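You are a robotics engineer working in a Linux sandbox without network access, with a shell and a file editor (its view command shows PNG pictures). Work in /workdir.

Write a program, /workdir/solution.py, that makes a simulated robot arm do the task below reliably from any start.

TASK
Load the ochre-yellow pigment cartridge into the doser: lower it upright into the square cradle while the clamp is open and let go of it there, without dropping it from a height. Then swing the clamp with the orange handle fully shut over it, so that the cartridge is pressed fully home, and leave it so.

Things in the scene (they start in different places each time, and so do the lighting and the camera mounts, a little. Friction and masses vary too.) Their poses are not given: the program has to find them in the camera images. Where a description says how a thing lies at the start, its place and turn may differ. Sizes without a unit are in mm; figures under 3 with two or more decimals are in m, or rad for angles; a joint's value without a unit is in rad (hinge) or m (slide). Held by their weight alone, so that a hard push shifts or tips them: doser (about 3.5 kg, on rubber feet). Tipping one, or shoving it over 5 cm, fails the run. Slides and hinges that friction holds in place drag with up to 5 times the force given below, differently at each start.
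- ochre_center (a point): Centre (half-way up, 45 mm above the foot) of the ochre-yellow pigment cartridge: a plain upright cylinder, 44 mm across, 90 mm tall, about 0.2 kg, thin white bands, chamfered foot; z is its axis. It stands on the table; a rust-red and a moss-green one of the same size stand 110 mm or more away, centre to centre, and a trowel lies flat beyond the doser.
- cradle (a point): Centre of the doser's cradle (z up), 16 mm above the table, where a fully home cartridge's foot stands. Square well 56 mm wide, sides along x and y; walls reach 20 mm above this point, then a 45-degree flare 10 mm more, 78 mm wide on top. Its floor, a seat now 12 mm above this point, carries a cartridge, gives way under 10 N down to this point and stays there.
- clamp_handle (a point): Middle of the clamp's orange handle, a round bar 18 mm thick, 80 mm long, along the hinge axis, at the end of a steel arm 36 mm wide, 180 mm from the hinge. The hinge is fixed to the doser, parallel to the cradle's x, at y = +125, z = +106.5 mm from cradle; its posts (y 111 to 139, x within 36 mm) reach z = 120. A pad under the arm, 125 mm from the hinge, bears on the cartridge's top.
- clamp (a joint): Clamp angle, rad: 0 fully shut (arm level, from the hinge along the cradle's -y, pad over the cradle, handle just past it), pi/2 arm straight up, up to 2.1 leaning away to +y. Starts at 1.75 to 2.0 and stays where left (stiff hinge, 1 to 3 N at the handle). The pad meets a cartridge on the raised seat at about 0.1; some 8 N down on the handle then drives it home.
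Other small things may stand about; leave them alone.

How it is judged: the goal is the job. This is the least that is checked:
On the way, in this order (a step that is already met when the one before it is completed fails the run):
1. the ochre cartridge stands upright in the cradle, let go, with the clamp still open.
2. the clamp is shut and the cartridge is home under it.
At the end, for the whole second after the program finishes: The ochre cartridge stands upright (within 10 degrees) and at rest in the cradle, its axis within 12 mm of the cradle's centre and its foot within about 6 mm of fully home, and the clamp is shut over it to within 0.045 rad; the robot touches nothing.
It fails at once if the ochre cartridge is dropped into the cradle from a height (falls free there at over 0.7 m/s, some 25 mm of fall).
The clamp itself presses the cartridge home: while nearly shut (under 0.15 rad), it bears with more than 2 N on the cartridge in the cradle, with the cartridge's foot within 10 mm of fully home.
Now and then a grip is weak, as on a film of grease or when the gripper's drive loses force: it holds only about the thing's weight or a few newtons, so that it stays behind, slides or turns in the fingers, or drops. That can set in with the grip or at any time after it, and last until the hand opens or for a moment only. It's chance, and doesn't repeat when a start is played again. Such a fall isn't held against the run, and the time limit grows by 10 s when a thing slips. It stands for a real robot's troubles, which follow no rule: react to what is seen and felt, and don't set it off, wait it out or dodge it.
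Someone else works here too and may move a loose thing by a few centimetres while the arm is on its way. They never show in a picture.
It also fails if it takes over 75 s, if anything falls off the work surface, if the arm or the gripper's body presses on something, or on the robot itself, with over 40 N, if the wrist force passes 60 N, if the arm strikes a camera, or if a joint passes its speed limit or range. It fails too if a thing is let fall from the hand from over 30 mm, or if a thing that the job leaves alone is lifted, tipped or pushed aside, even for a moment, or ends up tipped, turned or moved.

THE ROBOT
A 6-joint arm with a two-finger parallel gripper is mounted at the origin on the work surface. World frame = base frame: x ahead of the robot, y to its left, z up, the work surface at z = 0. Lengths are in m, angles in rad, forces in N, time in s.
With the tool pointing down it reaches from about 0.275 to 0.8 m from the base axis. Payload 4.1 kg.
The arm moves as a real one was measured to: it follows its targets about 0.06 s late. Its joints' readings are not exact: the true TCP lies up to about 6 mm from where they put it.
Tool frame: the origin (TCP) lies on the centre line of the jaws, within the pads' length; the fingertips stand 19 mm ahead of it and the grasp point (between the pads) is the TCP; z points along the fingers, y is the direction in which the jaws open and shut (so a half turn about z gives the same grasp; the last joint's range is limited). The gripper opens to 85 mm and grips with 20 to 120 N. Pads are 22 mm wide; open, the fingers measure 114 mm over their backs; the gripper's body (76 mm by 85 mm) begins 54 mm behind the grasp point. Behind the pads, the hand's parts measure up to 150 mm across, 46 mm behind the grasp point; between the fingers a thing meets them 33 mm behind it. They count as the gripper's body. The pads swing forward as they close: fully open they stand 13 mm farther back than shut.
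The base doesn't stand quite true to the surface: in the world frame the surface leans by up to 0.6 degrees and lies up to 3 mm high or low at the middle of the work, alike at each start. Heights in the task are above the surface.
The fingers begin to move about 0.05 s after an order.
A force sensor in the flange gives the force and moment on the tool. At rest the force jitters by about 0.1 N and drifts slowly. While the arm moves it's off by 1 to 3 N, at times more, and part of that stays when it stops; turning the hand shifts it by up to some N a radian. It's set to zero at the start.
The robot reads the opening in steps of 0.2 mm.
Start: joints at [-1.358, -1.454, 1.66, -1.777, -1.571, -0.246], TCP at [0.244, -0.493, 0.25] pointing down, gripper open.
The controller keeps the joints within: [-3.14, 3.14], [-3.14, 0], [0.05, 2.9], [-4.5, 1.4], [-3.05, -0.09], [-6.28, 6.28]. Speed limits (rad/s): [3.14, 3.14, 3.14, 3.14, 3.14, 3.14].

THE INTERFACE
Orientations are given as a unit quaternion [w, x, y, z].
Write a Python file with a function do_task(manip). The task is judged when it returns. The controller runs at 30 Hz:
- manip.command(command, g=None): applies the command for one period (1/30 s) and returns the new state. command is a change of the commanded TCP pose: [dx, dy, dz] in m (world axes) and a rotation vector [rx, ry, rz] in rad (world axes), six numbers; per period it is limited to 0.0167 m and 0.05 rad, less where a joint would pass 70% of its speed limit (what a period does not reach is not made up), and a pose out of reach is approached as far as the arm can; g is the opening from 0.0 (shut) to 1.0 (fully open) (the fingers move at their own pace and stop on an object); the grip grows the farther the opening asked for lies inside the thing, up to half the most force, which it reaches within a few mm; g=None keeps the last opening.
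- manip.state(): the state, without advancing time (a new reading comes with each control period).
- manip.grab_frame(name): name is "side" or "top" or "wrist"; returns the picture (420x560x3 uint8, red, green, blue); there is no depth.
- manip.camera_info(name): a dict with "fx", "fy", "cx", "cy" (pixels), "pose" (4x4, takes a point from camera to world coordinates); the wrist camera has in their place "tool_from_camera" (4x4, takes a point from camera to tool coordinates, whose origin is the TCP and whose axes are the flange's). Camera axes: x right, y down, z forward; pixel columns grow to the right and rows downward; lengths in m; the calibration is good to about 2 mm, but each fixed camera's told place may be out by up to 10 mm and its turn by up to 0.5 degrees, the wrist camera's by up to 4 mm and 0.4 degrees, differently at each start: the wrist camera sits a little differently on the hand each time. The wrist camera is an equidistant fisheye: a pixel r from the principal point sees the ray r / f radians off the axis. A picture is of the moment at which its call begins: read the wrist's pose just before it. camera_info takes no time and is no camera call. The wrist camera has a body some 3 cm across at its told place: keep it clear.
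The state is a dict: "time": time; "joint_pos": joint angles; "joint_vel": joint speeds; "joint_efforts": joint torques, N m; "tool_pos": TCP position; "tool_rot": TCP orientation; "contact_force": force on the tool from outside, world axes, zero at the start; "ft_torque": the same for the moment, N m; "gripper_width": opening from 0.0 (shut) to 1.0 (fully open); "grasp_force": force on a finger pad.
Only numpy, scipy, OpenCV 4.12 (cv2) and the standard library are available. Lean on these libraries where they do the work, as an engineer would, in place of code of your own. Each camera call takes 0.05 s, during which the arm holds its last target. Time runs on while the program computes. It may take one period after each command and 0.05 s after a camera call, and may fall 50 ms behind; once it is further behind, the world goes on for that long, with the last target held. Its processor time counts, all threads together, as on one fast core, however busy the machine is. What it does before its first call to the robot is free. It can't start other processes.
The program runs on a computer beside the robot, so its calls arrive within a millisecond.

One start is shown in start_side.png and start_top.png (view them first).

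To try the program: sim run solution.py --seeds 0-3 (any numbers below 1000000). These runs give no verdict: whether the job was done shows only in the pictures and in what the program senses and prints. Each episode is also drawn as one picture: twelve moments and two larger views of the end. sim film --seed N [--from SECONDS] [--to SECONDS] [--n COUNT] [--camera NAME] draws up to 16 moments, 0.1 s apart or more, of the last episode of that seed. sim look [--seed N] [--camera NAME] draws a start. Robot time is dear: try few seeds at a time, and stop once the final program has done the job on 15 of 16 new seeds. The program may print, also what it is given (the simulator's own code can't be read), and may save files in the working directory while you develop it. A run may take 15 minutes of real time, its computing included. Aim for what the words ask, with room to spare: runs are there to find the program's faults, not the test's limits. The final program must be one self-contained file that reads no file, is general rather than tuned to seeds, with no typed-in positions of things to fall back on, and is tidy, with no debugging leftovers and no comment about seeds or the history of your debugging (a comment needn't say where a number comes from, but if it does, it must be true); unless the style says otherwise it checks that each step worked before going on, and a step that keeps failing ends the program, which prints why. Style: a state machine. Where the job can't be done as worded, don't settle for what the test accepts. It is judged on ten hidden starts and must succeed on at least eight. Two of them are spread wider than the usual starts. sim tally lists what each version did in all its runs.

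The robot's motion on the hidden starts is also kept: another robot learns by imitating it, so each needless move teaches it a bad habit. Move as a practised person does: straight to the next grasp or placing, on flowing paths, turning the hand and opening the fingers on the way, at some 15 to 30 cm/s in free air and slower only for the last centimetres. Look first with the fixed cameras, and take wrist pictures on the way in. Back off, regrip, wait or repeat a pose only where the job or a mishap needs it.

View /workdir/start_side.png

View /workdir/start_top.png

```bash
cd /workdir; ls -la; sim --help; sim run --help; sim look --help; sim film --help; nproc; python3 -c "import cv2,scipy,numpy;print(cv2.__version__,scipy.__version__,numpy.__version__)"
```

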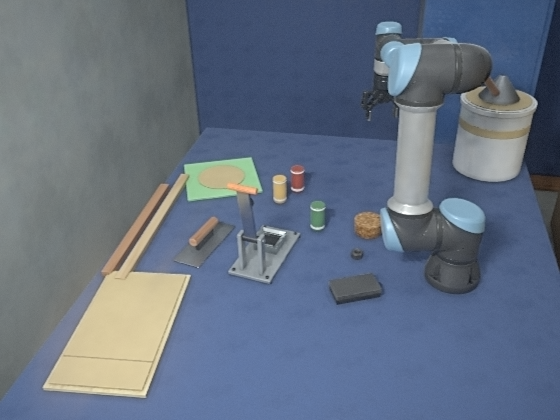

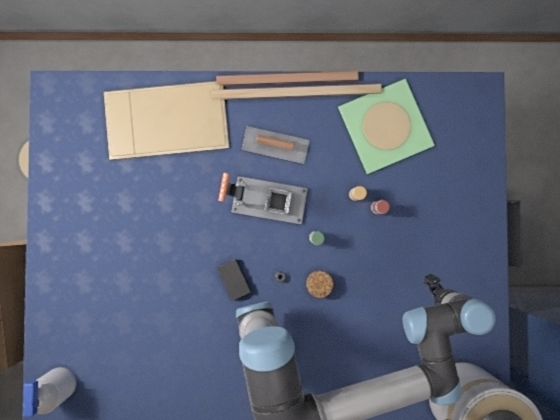

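```text
total 580
drwxr-xr-x  3 agent agent   4096 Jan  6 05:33 .
drwxr-xr-x 23 root  root    4096 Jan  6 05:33 ..
drwxr-xr-x  2 agent agent   4096 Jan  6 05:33 pics
-rw-r--r--  1 agent agent 290816 Jan  1  1970 start_side.png
-rw-r--r--  1 agent agent 290730 Jan  1  1970 start_top.png
usage: sim [-h] {run,look,film,tally} ...

positional arguments:
  {run,look,film,tally}

options:
  -h, --help            show this help message and exit
usage: sim run [-h] [--seeds SEEDS] [--film] program

positional arguments:
  program

options:
  -h, --help     show this help message and exit
  --seeds SEEDS
  --film
usage: sim look [-h] [--seed SEED] [--camera CAMERA]

options:
  -h, --help       show this help message and exit
  --seed SEED
  --camera CAMERA
usage: sim film [-h] [--seed SEED] [--from START] [--to STOP] [--n N]
                [--camera CAMERA]

options:
  -h, --help       show this help message and exit
  --seed SEED
  --from START
  --to STOP
  --n N
  --camera CAMERA
4
4.12.0 1.16.1 2.3.5
```

```bash
cd /workdir; mkdir -p dev data; cat > dev/cap.py <<'E'
import numpy as np, cv2, pickle, os, time
def do_task(m):
    s=m.state()
    d={'state':s}
    for n in ('side','top','wrist'):
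        d[n]=m.grab_frame(n); d[n+'_info']=m.camera_info(n)
    k=len([f for f in os.listdir('/workdir/data') if f.startswith('cap')])
    pickle.dump(d,open('/workdir/data/cap%d_%d.pkl'%(k,int(d['top'].sum())%1000),'wb'))
    if k==0:
        print(s)
        for n in ('side','top','wrist'): print(n,d[n+'_info'])
E
sim run dev/cap.py --seeds 0-0; ls data pics; sim look --seed 1; sim look --seed 1 --camera wrist
```

```text
seed 0: ran (1.45 s)
  peaks (forces smoothed over 0.04 s; joint_speed as a share of its limit): {'wrist_N': 0.02, 'joint_speed': 0.0}
  printed:
    {'time': 0.0, 'joint_pos': array([-1.358124, -1.453512,  1.660032, -1.777296, -1.5708  , -0.246156]), 'joint_vel': array([ 0.00154987, -0.00094449, -0.00273305, -0.00177779, -0.00274819,
           -0.00013035]), 'joint_efforts': array([-1.07731280e-01, -2.77260136e+01, -2.27062965e+01, -2.53401720e+00,
           -1.16556487e-03,  1.87361508e-03]), 'tool_pos': array([ 0.24356562, -0.49309585,  0.25029665]), 'tool_rot': array([-6.02916055e-06,  8.49381517e-01, -5.27779347e-01, -8.38552203e-06]), 'contact_force': array([0., 0., 0.]), 'ft_torque': array([-9.06042205e-05, -1.27483033e-03,  7.71158123e-04]), 'grasp_force': 0.0, 'gripper_width': 1.0001405152224825}
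    side {'fx': 572.5725562323635, 'fy': 572.5725562323635, 'cx': 278.0100155937919, 'cy': 202.3865278822188, 'pose': array([[-0.96845061, -0.14470229,  0.20289077,  0.18601158],
           [-0.24853188,  0.50099045, -0.82899968,  1.32527433],
           [ 0.01831181, -0.85327007, -0.52114764,  1.03991642],
           [ 0.        ,  0.        ,  0.        ,  1.        ]])}
    top {'fx': 441.6517677869564, 'fy': 441.6517677869564, 'cx': 279.9663403310602, 'cy': 206.31437053703633, 'pose': array([[-0.01020123, -0.99816865,  0.05962614,  0.44241269],
           [-0.9999375 ,  0.01045577,  0.00395853, -0.04727509],
           [-0.00457472, -0.05958203, -0.99821293,  1.52834293],
           [ 0.        ,  0.        ,  0.        ,  1.        ]])}
    wrist {'fx': 325.19226210127806, 'fy': 325.19226210127806, 'cx': 279.39056508270085, 'cy': 211.4293762781262, 'tool_from_camera': array([[ 4.31165887e-04, -9.44723105e-01, -3.27868983e-01,
             8.44712019e-02],
           [ 9.99999786e-01,  2.46035492e-04,  6.06127419e-04,
             5.02359908e-04],
           [-4.91955170e-04, -3.27869174e-01,  9.44723009e-01,
            -1.24517784e-01],
           [ 0.00000000e+00,  0.00000000e+00,  0.00000000e+00,
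             1.00000000e+00]])}
1 run
data:
cap0_506.pkl

pics:
picture: /workdir/pics/look_1.png
picture: /workdir/pics/look_2.png
```

View /workdir/pics/look_1.png

View /workdir/pics/look_2.png

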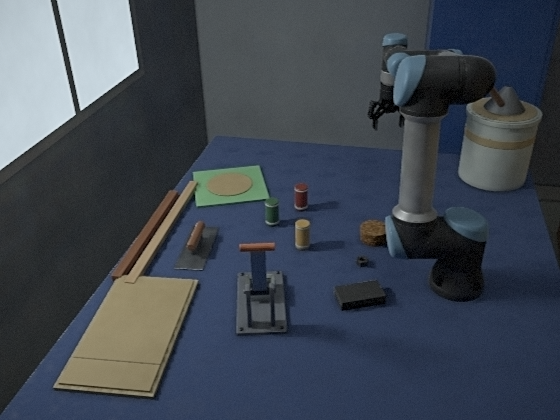

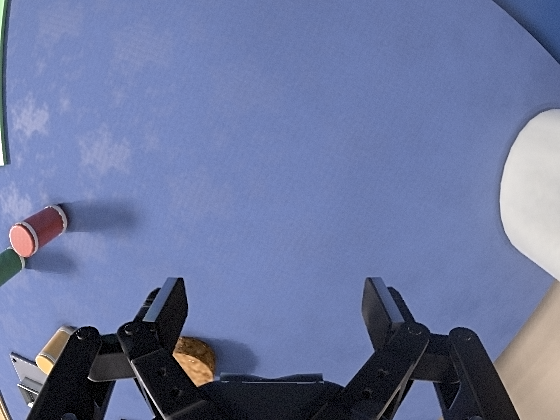

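```bash
cd /workdir; rm data/*; cat > dev/cap.py <<'E'
import numpy as np, cv2, pickle, os, time
def do_task(m):
    s=m.state()
    d={'state':s}
    for n in ('side','top','wrist'):
        d[n]=m.grab_frame(n); d[n+'_info']=m.camera_info(n)
    key='%08d'%(int(abs(d['top_info']['pose'][0,3])*1e8))
    pickle.dump(d,open('/workdir/data/cap_%s.pkl'%key,'wb'))
    print(key)
E
sim run dev/cap.py --seeds 0-11 > dev/cap.log; python3 - <<'E'
import re,os
t=open('/workdir/dev/cap.log').read()
for s,k in re.findall(r'seed (\d+):.*?printed:\s+(\d+)',t,re.S):
    os.rename(f'/workdir/data/cap_{k}.pkl',f'/workdir/data/cap{s}.pkl')
import pickle,cv2,numpy as np
D=[pickle.load(open(f'/workdir/data/cap{i}.pkl','rb')) for i in range(12)]
for n,sl in(('top',(slice(90,330),slice(140,460))),('side',(slice(130,370),slice(120,440)))):
    ims=[cv2.resize(d[n][sl][...,::-1],None,fx=1.5,fy=1.5,interpolation=cv2.INTER_CUBIC) for d in D]
    cv2.imwrite(f'/workdir/pics/all_{n}.png',np.vstack([np.hstack(ims[i*4:i*4+4]) for i in range(3)]))
for d in D: print(d['top_info']['pose'][:3,3].round(3),d['side_info']['pose'][:3,3].round(3),d['wrist_info']['tool_from_camera'][:3,3].round(4),d['top_info']['fx'],d['wrist_info']['fx'],d['state']['tool_pos'])
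E
```

View /workdir/pics/all_top.png

View /workdir/pics/all_side.png

```text
[ 0.442 -0.047  1.528] [0.186 1.325 1.04 ] [ 0.0845  0.0005 -0.1245] 441.6517677869564 325.19226210127806 [ 0.24356562 -0.49309585  0.25029665]
[ 0.42  -0.035  1.546] [0.186 1.339 1.055] [ 0.0845  0.0005 -0.1245] 441.6517677869564 325.19226210127806 [ 0.24358387 -0.49310522  0.25029786]
[ 0.435 -0.02   1.556] [0.183 1.345 1.077] [ 0.0845  0.0005 -0.1245] 441.6517677869564 325.19226210127806 [ 0.24359053 -0.49308849  0.25028965]
[ 0.447 -0.037  1.556] [0.165 1.353 1.043] [ 0.0845  0.0005 -0.1245] 441.6517677869564 325.19226210127806 [ 0.24359531 -0.49309897  0.25030126]
[ 0.422 -0.049  1.548] [0.201 1.31  1.069] [ 0.0845  0.0005 -0.1245] 441.6517677869564 325.19226210127806 [ 0.24358785 -0.49309335  0.25029426]
[ 0.432 -0.025  1.537] [0.167 1.335 1.063] [ 0.0845  0.0005 -0.1245] 441.6517677869564 325.19226210127806 [ 0.24358998 -0.49310324  0.25031186]
[ 0.457 -0.05   1.542] [0.185 1.329 1.056] [ 0.0845  0.0005 -0.1245] 441.6517677869564 325.19226210127806 [ 0.24356199 -0.49310797  0.25030946]
[ 0.416 -0.047  1.531] [0.167 1.323 1.063] [ 0.0845  0.0005 -0.1245] 441.6517677869564 325.19226210127806 [ 0.24358008 -0.49311804  0.25030606]
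[ 0.454 -0.03   1.546] [0.2   1.324 1.081] [ 0.0845  0.0005 -0.1245] 441.6517677869564 325.19226210127806 [ 0.24358809 -0.49311031  0.25032387]
[ 0.435 -0.035  1.553] [0.198 1.343 1.061] [ 0.0845  0.0005 -0.1245] 441.6517677869564 325.19226210127806 [ 0.24358559 -0.49306563  0.25029245]
[ 0.459 -0.049  1.557] [0.203 1.347 1.082] [ 0.0845  0.0005 -0.1245] 441.6517677869564 325.19226210127806 [ 0.24358536 -0.49309768  0.25028146]
[ 0.427 -0.045  1.558] [0.194 1.323 1.087] [ 0.0845  0.0005 -0.1245] 441.6517677869564 325.19226210127806 [ 0.24360886 -0.49311552  0.25032527]
```

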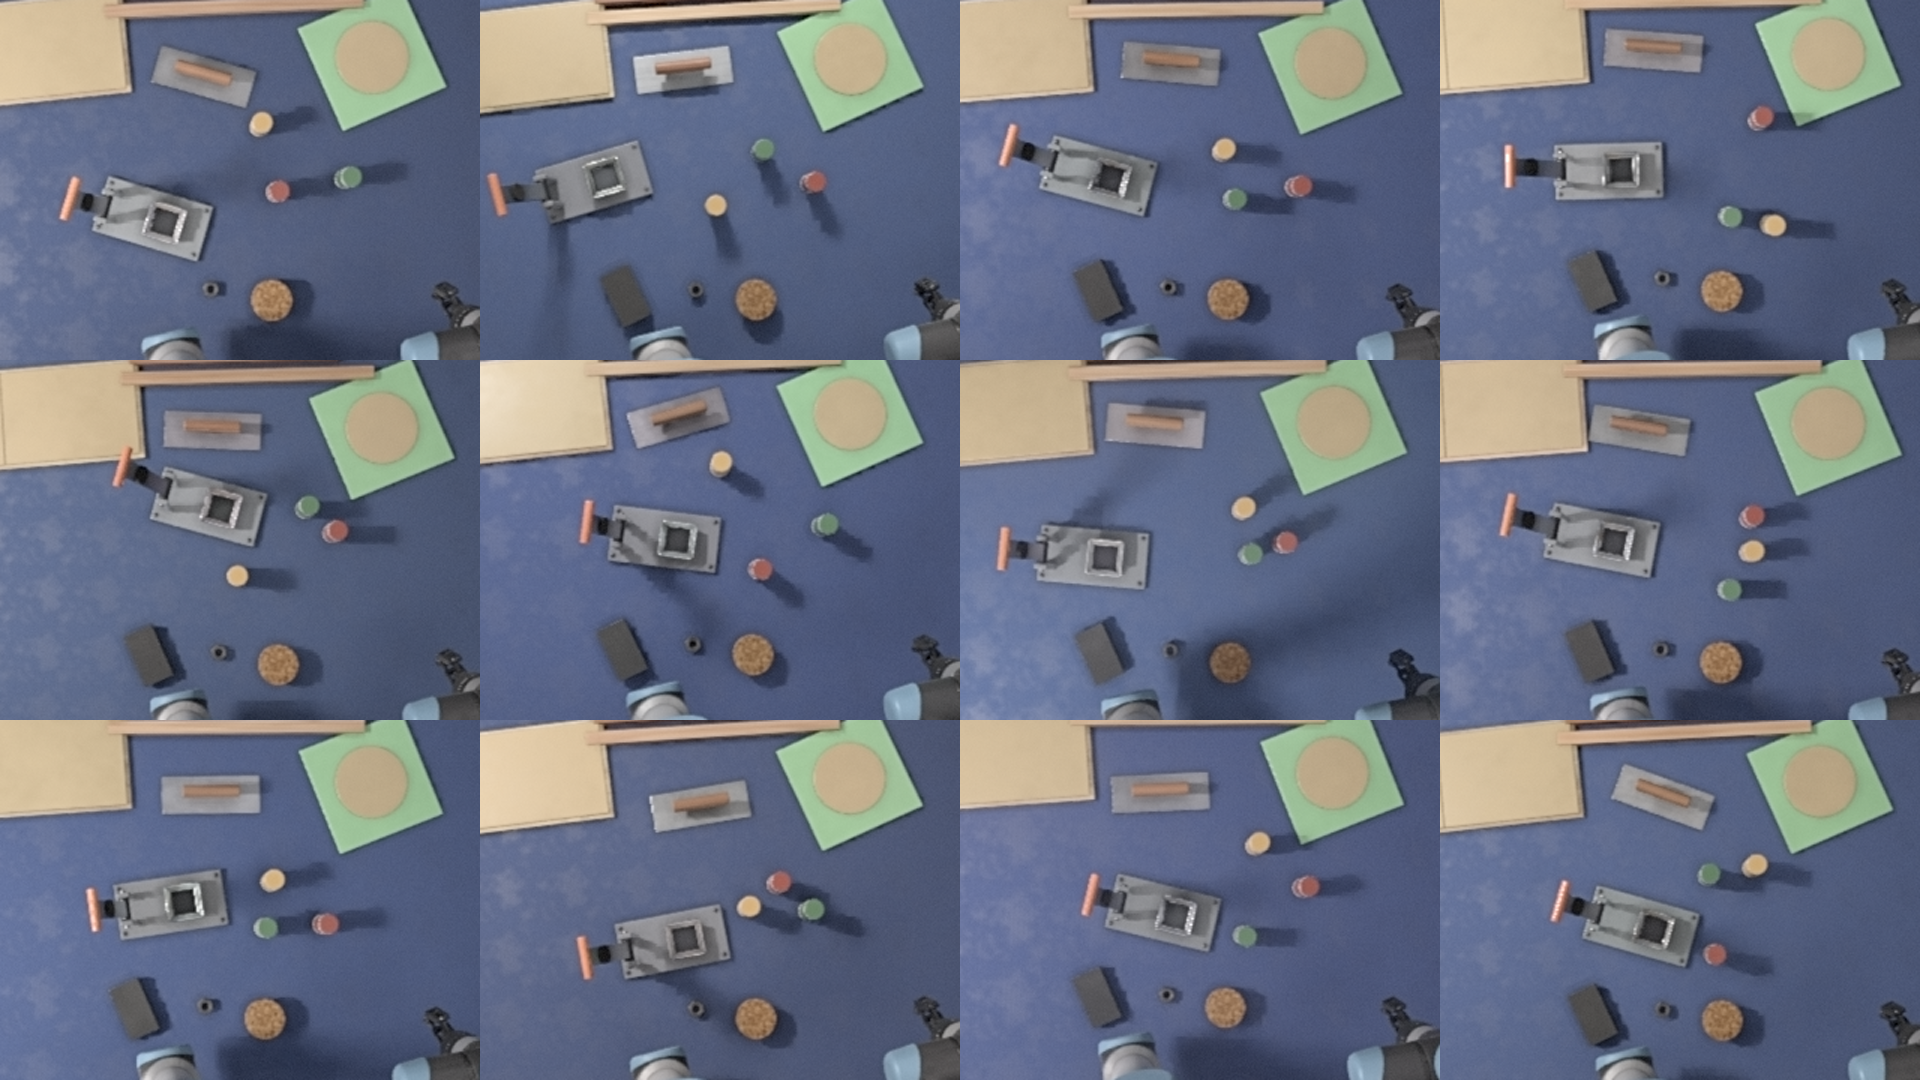

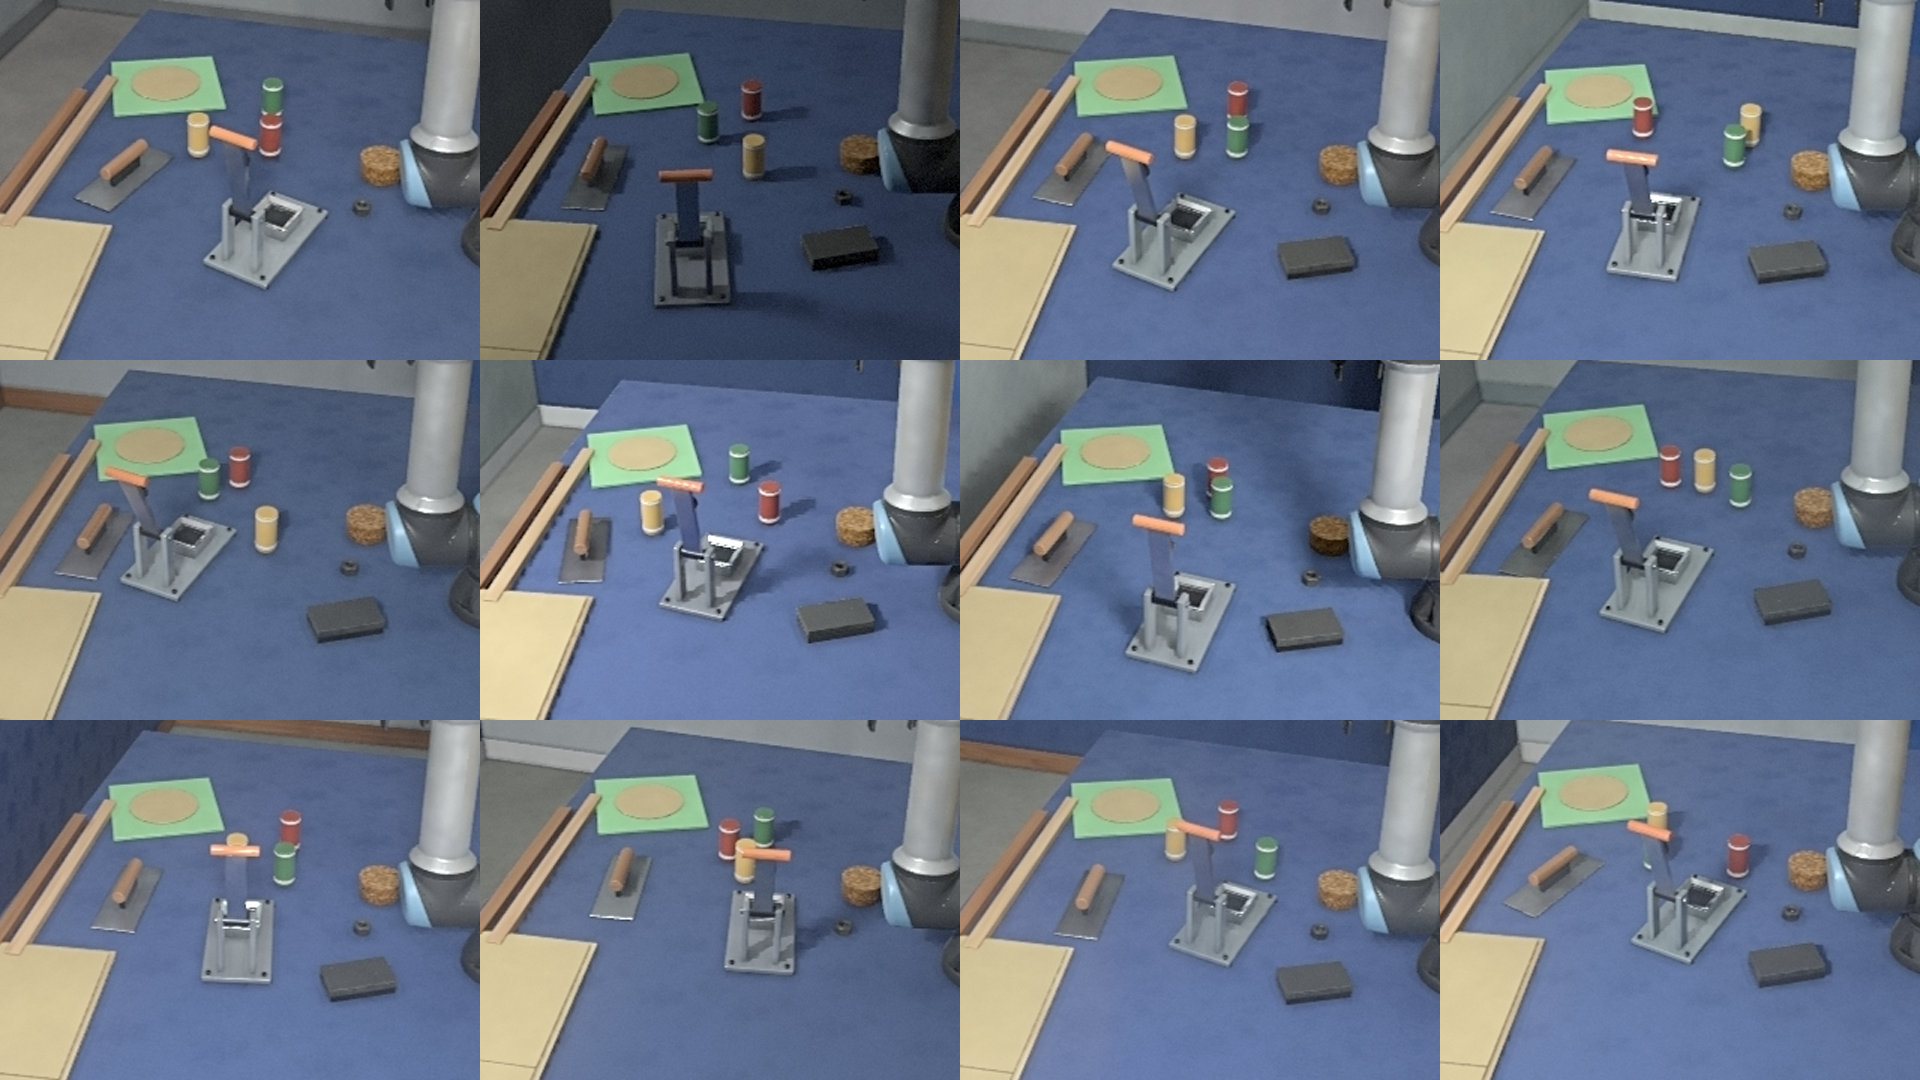

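```bash
cd /workdir; cat > dev/z.py <<'E'
import pickle,cv2,numpy as np
D=[pickle.load(open(f'/workdir/data/cap{i}.pkl','rb')) for i in range(12)]
def rect(d,z,x0=0.25,x1=0.8,y0=-0.35,y1=0.4,res=0.001):
    i=d['top_info'];T=np.linalg.inv(i['pose'])
    X,Y=np.meshgrid(np.arange(x1,x0,-res),np.arange(y1,y0,-res),indexing='ij')
    P=np.stack([X,Y,X*0+z],-1)@T[:3,:3].T+T[:3,3]
    return cv2.remap(d['top'],(P[...,0]/P[...,2]*i['fx']+i['cx']).astype('f'),(P[...,1]/P[...,2]*i['fy']+i['cy']).astype('f'),cv2.INTER_CUBIC)
ims=[rect(D[k],0.016)[...,::-1] for k in (1,3,6,9)]
cv2.imwrite('pics/z.png',np.vstack([np.hstack(ims[:2]),np.hstack(ims[2:])]))
for d in D:
    h=cv2.cvtColor(d['top'],cv2.COLOR_RGB2HSV)
    m=((h[...,0]<30)|(h[...,0]>172))&(h[...,1]>60)&(h[...,2]>90)
    n,l,st,c=cv2.connectedComponentsWithStats(m.astype('u1'))
    print([(c[k].round().tolist(),int(st[k,4]),np.median(h[l==k],0).tolist()) for k in range(1,n) if 60<st[k,4]<600 and 120<c[k,1]<300 and 130<c[k,0]<450])
E
python3 dev/z.py
```

View /workdir/pics/z.png

```text
[([275.0, 138.0], 289, [11.0, 81.0, 171.0]), ([314.0, 172.0], 112, [17.0, 87.5, 214.0]), ([187.0, 222.0], 156, [8.0, 90.0, 222.0]), ([326.0, 217.0], 124, [3.0, 90.5, 162.0]), ([321.0, 290.0], 535, [14.0, 106.0, 163.0])]
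[([275.0, 134.0], 195, [10.0, 82.0, 146.0]), ([364.0, 211.0], 114, [3.0, 98.0, 152.0]), ([151.0, 219.0], 167, [7.0, 94.0, 192.0]), ([297.0, 227.0], 93, [18.0, 88.0, 207.0]), ([324.0, 290.0], 491, [15.0, 107.0, 143.0])]
[([280.0, 129.0], 299, [11.0, 85.0, 148.0]), ([173.0, 187.0], 137, [7.0, 87.0, 189.0]), ([316.0, 189.0], 102, [17.0, 90.5, 203.0]), ([368.0, 214.0], 115, [3.0, 96.0, 147.0]), ([319.0, 289.0], 490, [14.0, 106.0, 145.0])]
[([282.0, 120.0], 250, [11.0, 80.0, 145.0]), ([355.0, 167.0], 115, [3.0, 96.0, 157.0]), ([187.0, 200.0], 105, [8.0, 91.0, 185.0]), ([363.0, 240.0], 115, [18.0, 87.0, 207.0]), ([328.0, 284.0], 501, [15.0, 106.0, 159.0])]
[([281.0, 134.0], 258, [10.0, 84.0, 150.0]), ([365.0, 203.0], 119, [3.0, 95.0, 150.0]), ([298.0, 233.0], 96, [17.0, 87.0, 211.0]), ([326.0, 293.0], 504, [14.0, 108.0, 153.0])]
[([272.0, 124.0], 215, [11.0, 78.0, 157.0]), ([216.0, 136.0], 125, [19.0, 61.0, 213.0]), ([300.0, 158.0], 102, [18.0, 86.0, 212.0]), ([211.0, 198.0], 151, [6.0, 93.0, 205.0]), ([328.0, 229.0], 111, [3.0, 98.0, 152.0]), ([322.0, 286.0], 492, [15.0, 106.0, 145.0])]
[([269.0, 130.0], 245, [11.0, 75.0, 165.0]), ([329.0, 188.0], 97, [17.0, 86.0, 203.0]), ([169.0, 215.0], 139, [7.0, 87.0, 212.0]), ([358.0, 211.0], 106, [2.0, 84.5, 153.5]), ([319.0, 291.0], 440, [13.0, 96.5, 108.0])]
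[([272.0, 133.0], 268, [10.0, 78.0, 145.5]), ([186.0, 193.0], 141, [8.0, 92.0, 197.0]), ([349.0, 193.0], 117, [3.0, 98.0, 151.0]), ([349.0, 217.0], 108, [17.0, 89.0, 202.0]), ([327.0, 291.0], 527, [14.0, 107.0, 151.0])]
[([280.0, 137.0], 239, [11.0, 78.0, 155.0]), ([322.0, 196.0], 108, [18.0, 88.0, 210.0]), ([203.0, 216.0], 124, [8.0, 87.0, 197.0]), ([358.0, 225.0], 119, [3.0, 93.0, 157.0]), ([317.0, 289.0], 502, [15.0, 104.0, 158.0])]
[([133.0, 141.0], 72, [18.0, 63.0, 215.0]), ([287.0, 145.0], 272, [11.0, 84.0, 155.0]), ([340.0, 198.0], 122, [3.0, 97.0, 159.0]), ([320.0, 214.0], 107, [17.0, 90.0, 213.0]), ([210.0, 248.0], 174, [8.0, 95.5, 201.0]), ([324.0, 289.0], 521, [14.0, 109.0, 151.0])]
[([273.0, 136.0], 241, [10.0, 78.0, 164.0]), ([339.0, 171.0], 107, [17.0, 87.0, 203.0]), ([227.0, 206.0], 135, [5.0, 84.0, 203.0]), ([372.0, 200.0], 111, [3.0, 94.0, 148.0]), ([317.0, 281.0], 459, [14.0, 99.0, 154.0])]
[([289.0, 138.0], 281, [12.0, 85.0, 148.0]), ([350.0, 187.0], 116, [17.0, 88.5, 201.0]), ([221.0, 211.0], 106, [6.0, 88.0, 162.0]), ([324.0, 246.0], 114, [3.0, 94.5, 149.0]), ([328.0, 290.0], 500, [14.0, 110.0, 144.0])]
```

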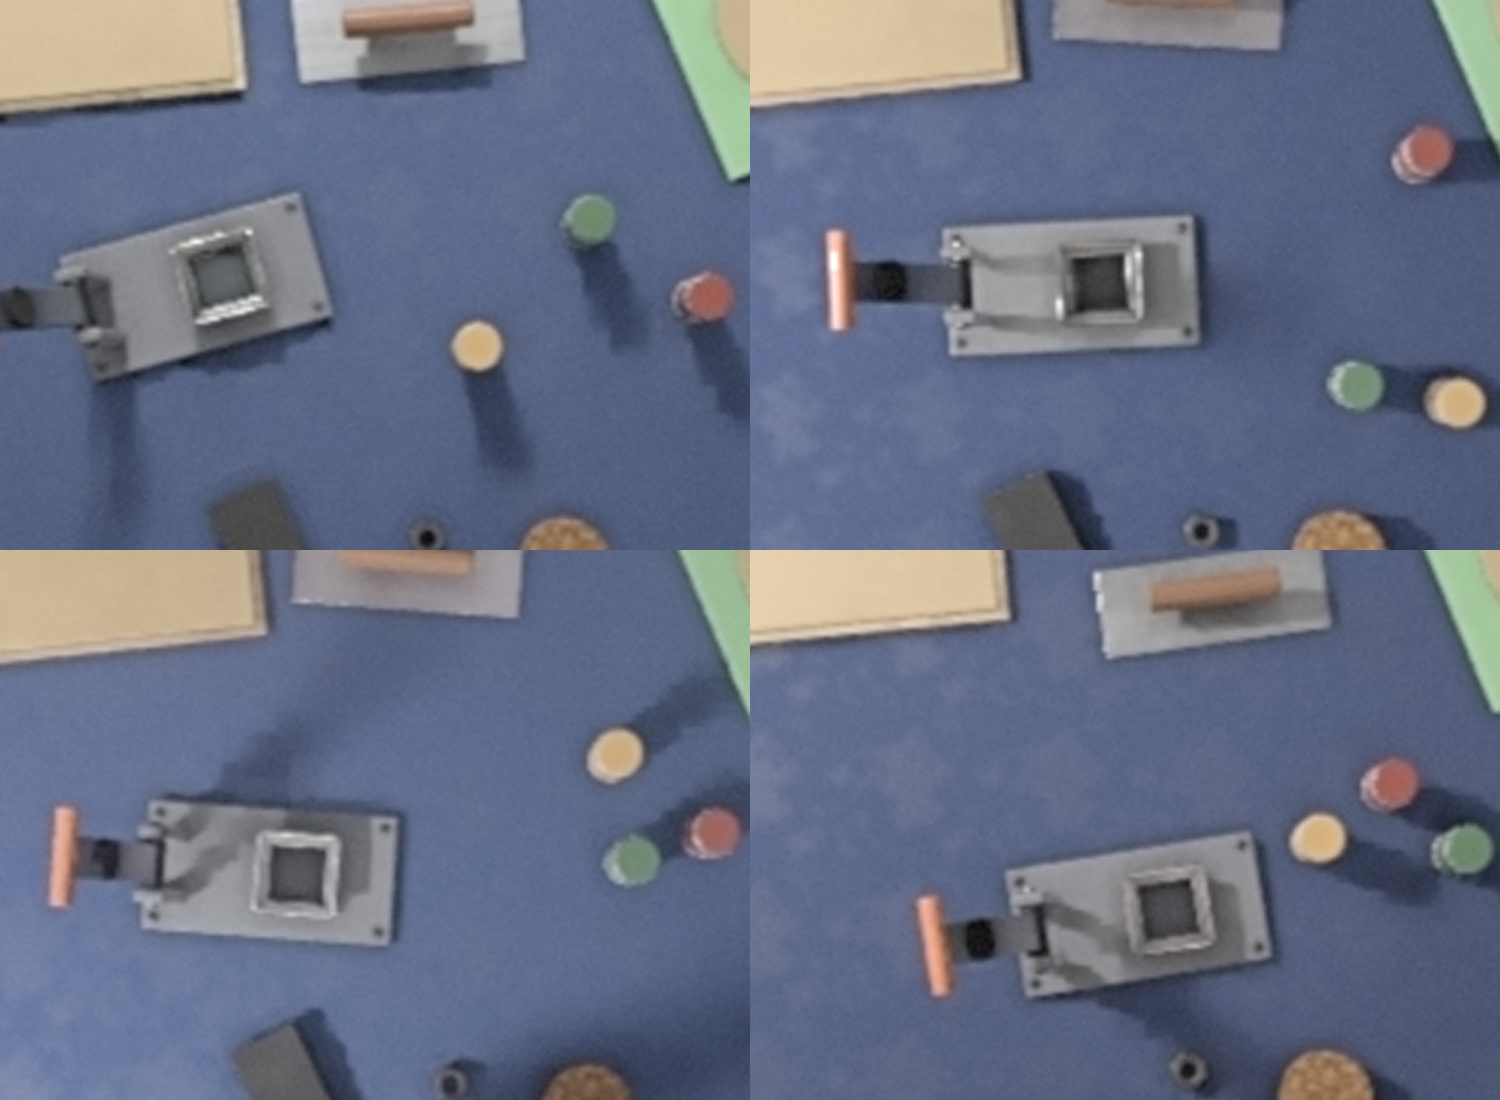

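```bash
cd /workdir; cat > dev/ex.py <<'E'
import numpy as np, cv2, pickle
from scipy.spatial.transform import Rotation as R
def do_task(m):
    log=[]
    def pose():
        s=m.state();q=s['tool_rot'];return s['tool_pos'].copy(),R.from_quat([*q[1:],q[0]])
    def snap(n='wrist'):
        s=m.state();log.append(dict(state=s,name=n,img=m.grab_frame(n),info=m.camera_info(n)))
    p,r=pose();cur=[p,r]
    def go(p1,yaw,T,g=None,shots=()):
        r1=R.from_euler('z',yaw)*R.from_euler('x',np.pi);p0,r0=cur;n=int(T*30);dv=(r1*r0.inv()).as_rotvec();sp=0
        for i in range(1,n+1):
            u=i/n;s=u*u*(3-2*u);m.command([*((np.array(p1)-p0)*(s-sp)),*(dv*(s-sp))],g);sp=s
            if i in shots: snap()
        cur[:]=np.array(p1),r1
        for i in range(8): m.command([0]*6,g)
    snap('top');i=log[0]['info']
    def back(u,v,z):
        d=i['pose'][:3,:3]@[(u-i['cx'])/i['fx'],(v-i['cy'])/i['fy'],1];o=i['pose'][:3,3];return o+d*(z-o[2])/d[2]
    c=back(314,172,.09);h=back(187,222,.29);k=back(250,239,.03);print(c,h,k)
    yaw=np.arctan2(*(k-h)[1::-1]);print(yaw)
    go([*c[:2],.2],yaw,2.2,shots=(25,40,55));snap()
    go([*c[:2],.135],yaw,.6);snap()
    go([*((c+k)/2)[:2],.15],yaw,1,g=.55);snap()
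    go([*k[:2],.14],yaw,1);snap()
    go([*k[:2],.34],yaw,1,g=0);snap()
    go([*h[:2],.36],yaw,1,g=0);snap();snap('side');snap('top')
    pickle.dump(log,open('/workdir/data/ex0.pkl','wb'))
E
sim run dev/ex.py --seeds 0-0; python3 - <<'E'
import pickle,cv2,numpy as np
L=pickle.load(open('/workdir/data/ex0.pkl','rb'))
ims=[l['img'][...,::-1] for l in L]
cv2.imwrite('/workdir/pics/z.png',np.vstack([np.hstack(ims[i*3:i*3+3]) for i in range(4)]))
E
```

View /workdir/pics/z.png

```text
seed 0: ran (10.3 s)
  peaks (forces smoothed over 0.04 s; joint_speed as a share of its limit): {'wrist_N': 4.81, 'joint_speed': 0.38}
  printed:
    [ 0.63978985 -0.15423008  0.09      ] [0.47502986 0.21890661 0.29      ] [0.42215119 0.06122185 0.03      ]
    -1.8943555487233796
seed 0 drawn, picture: /workdir/pics/film_14_0.png
1 run
```

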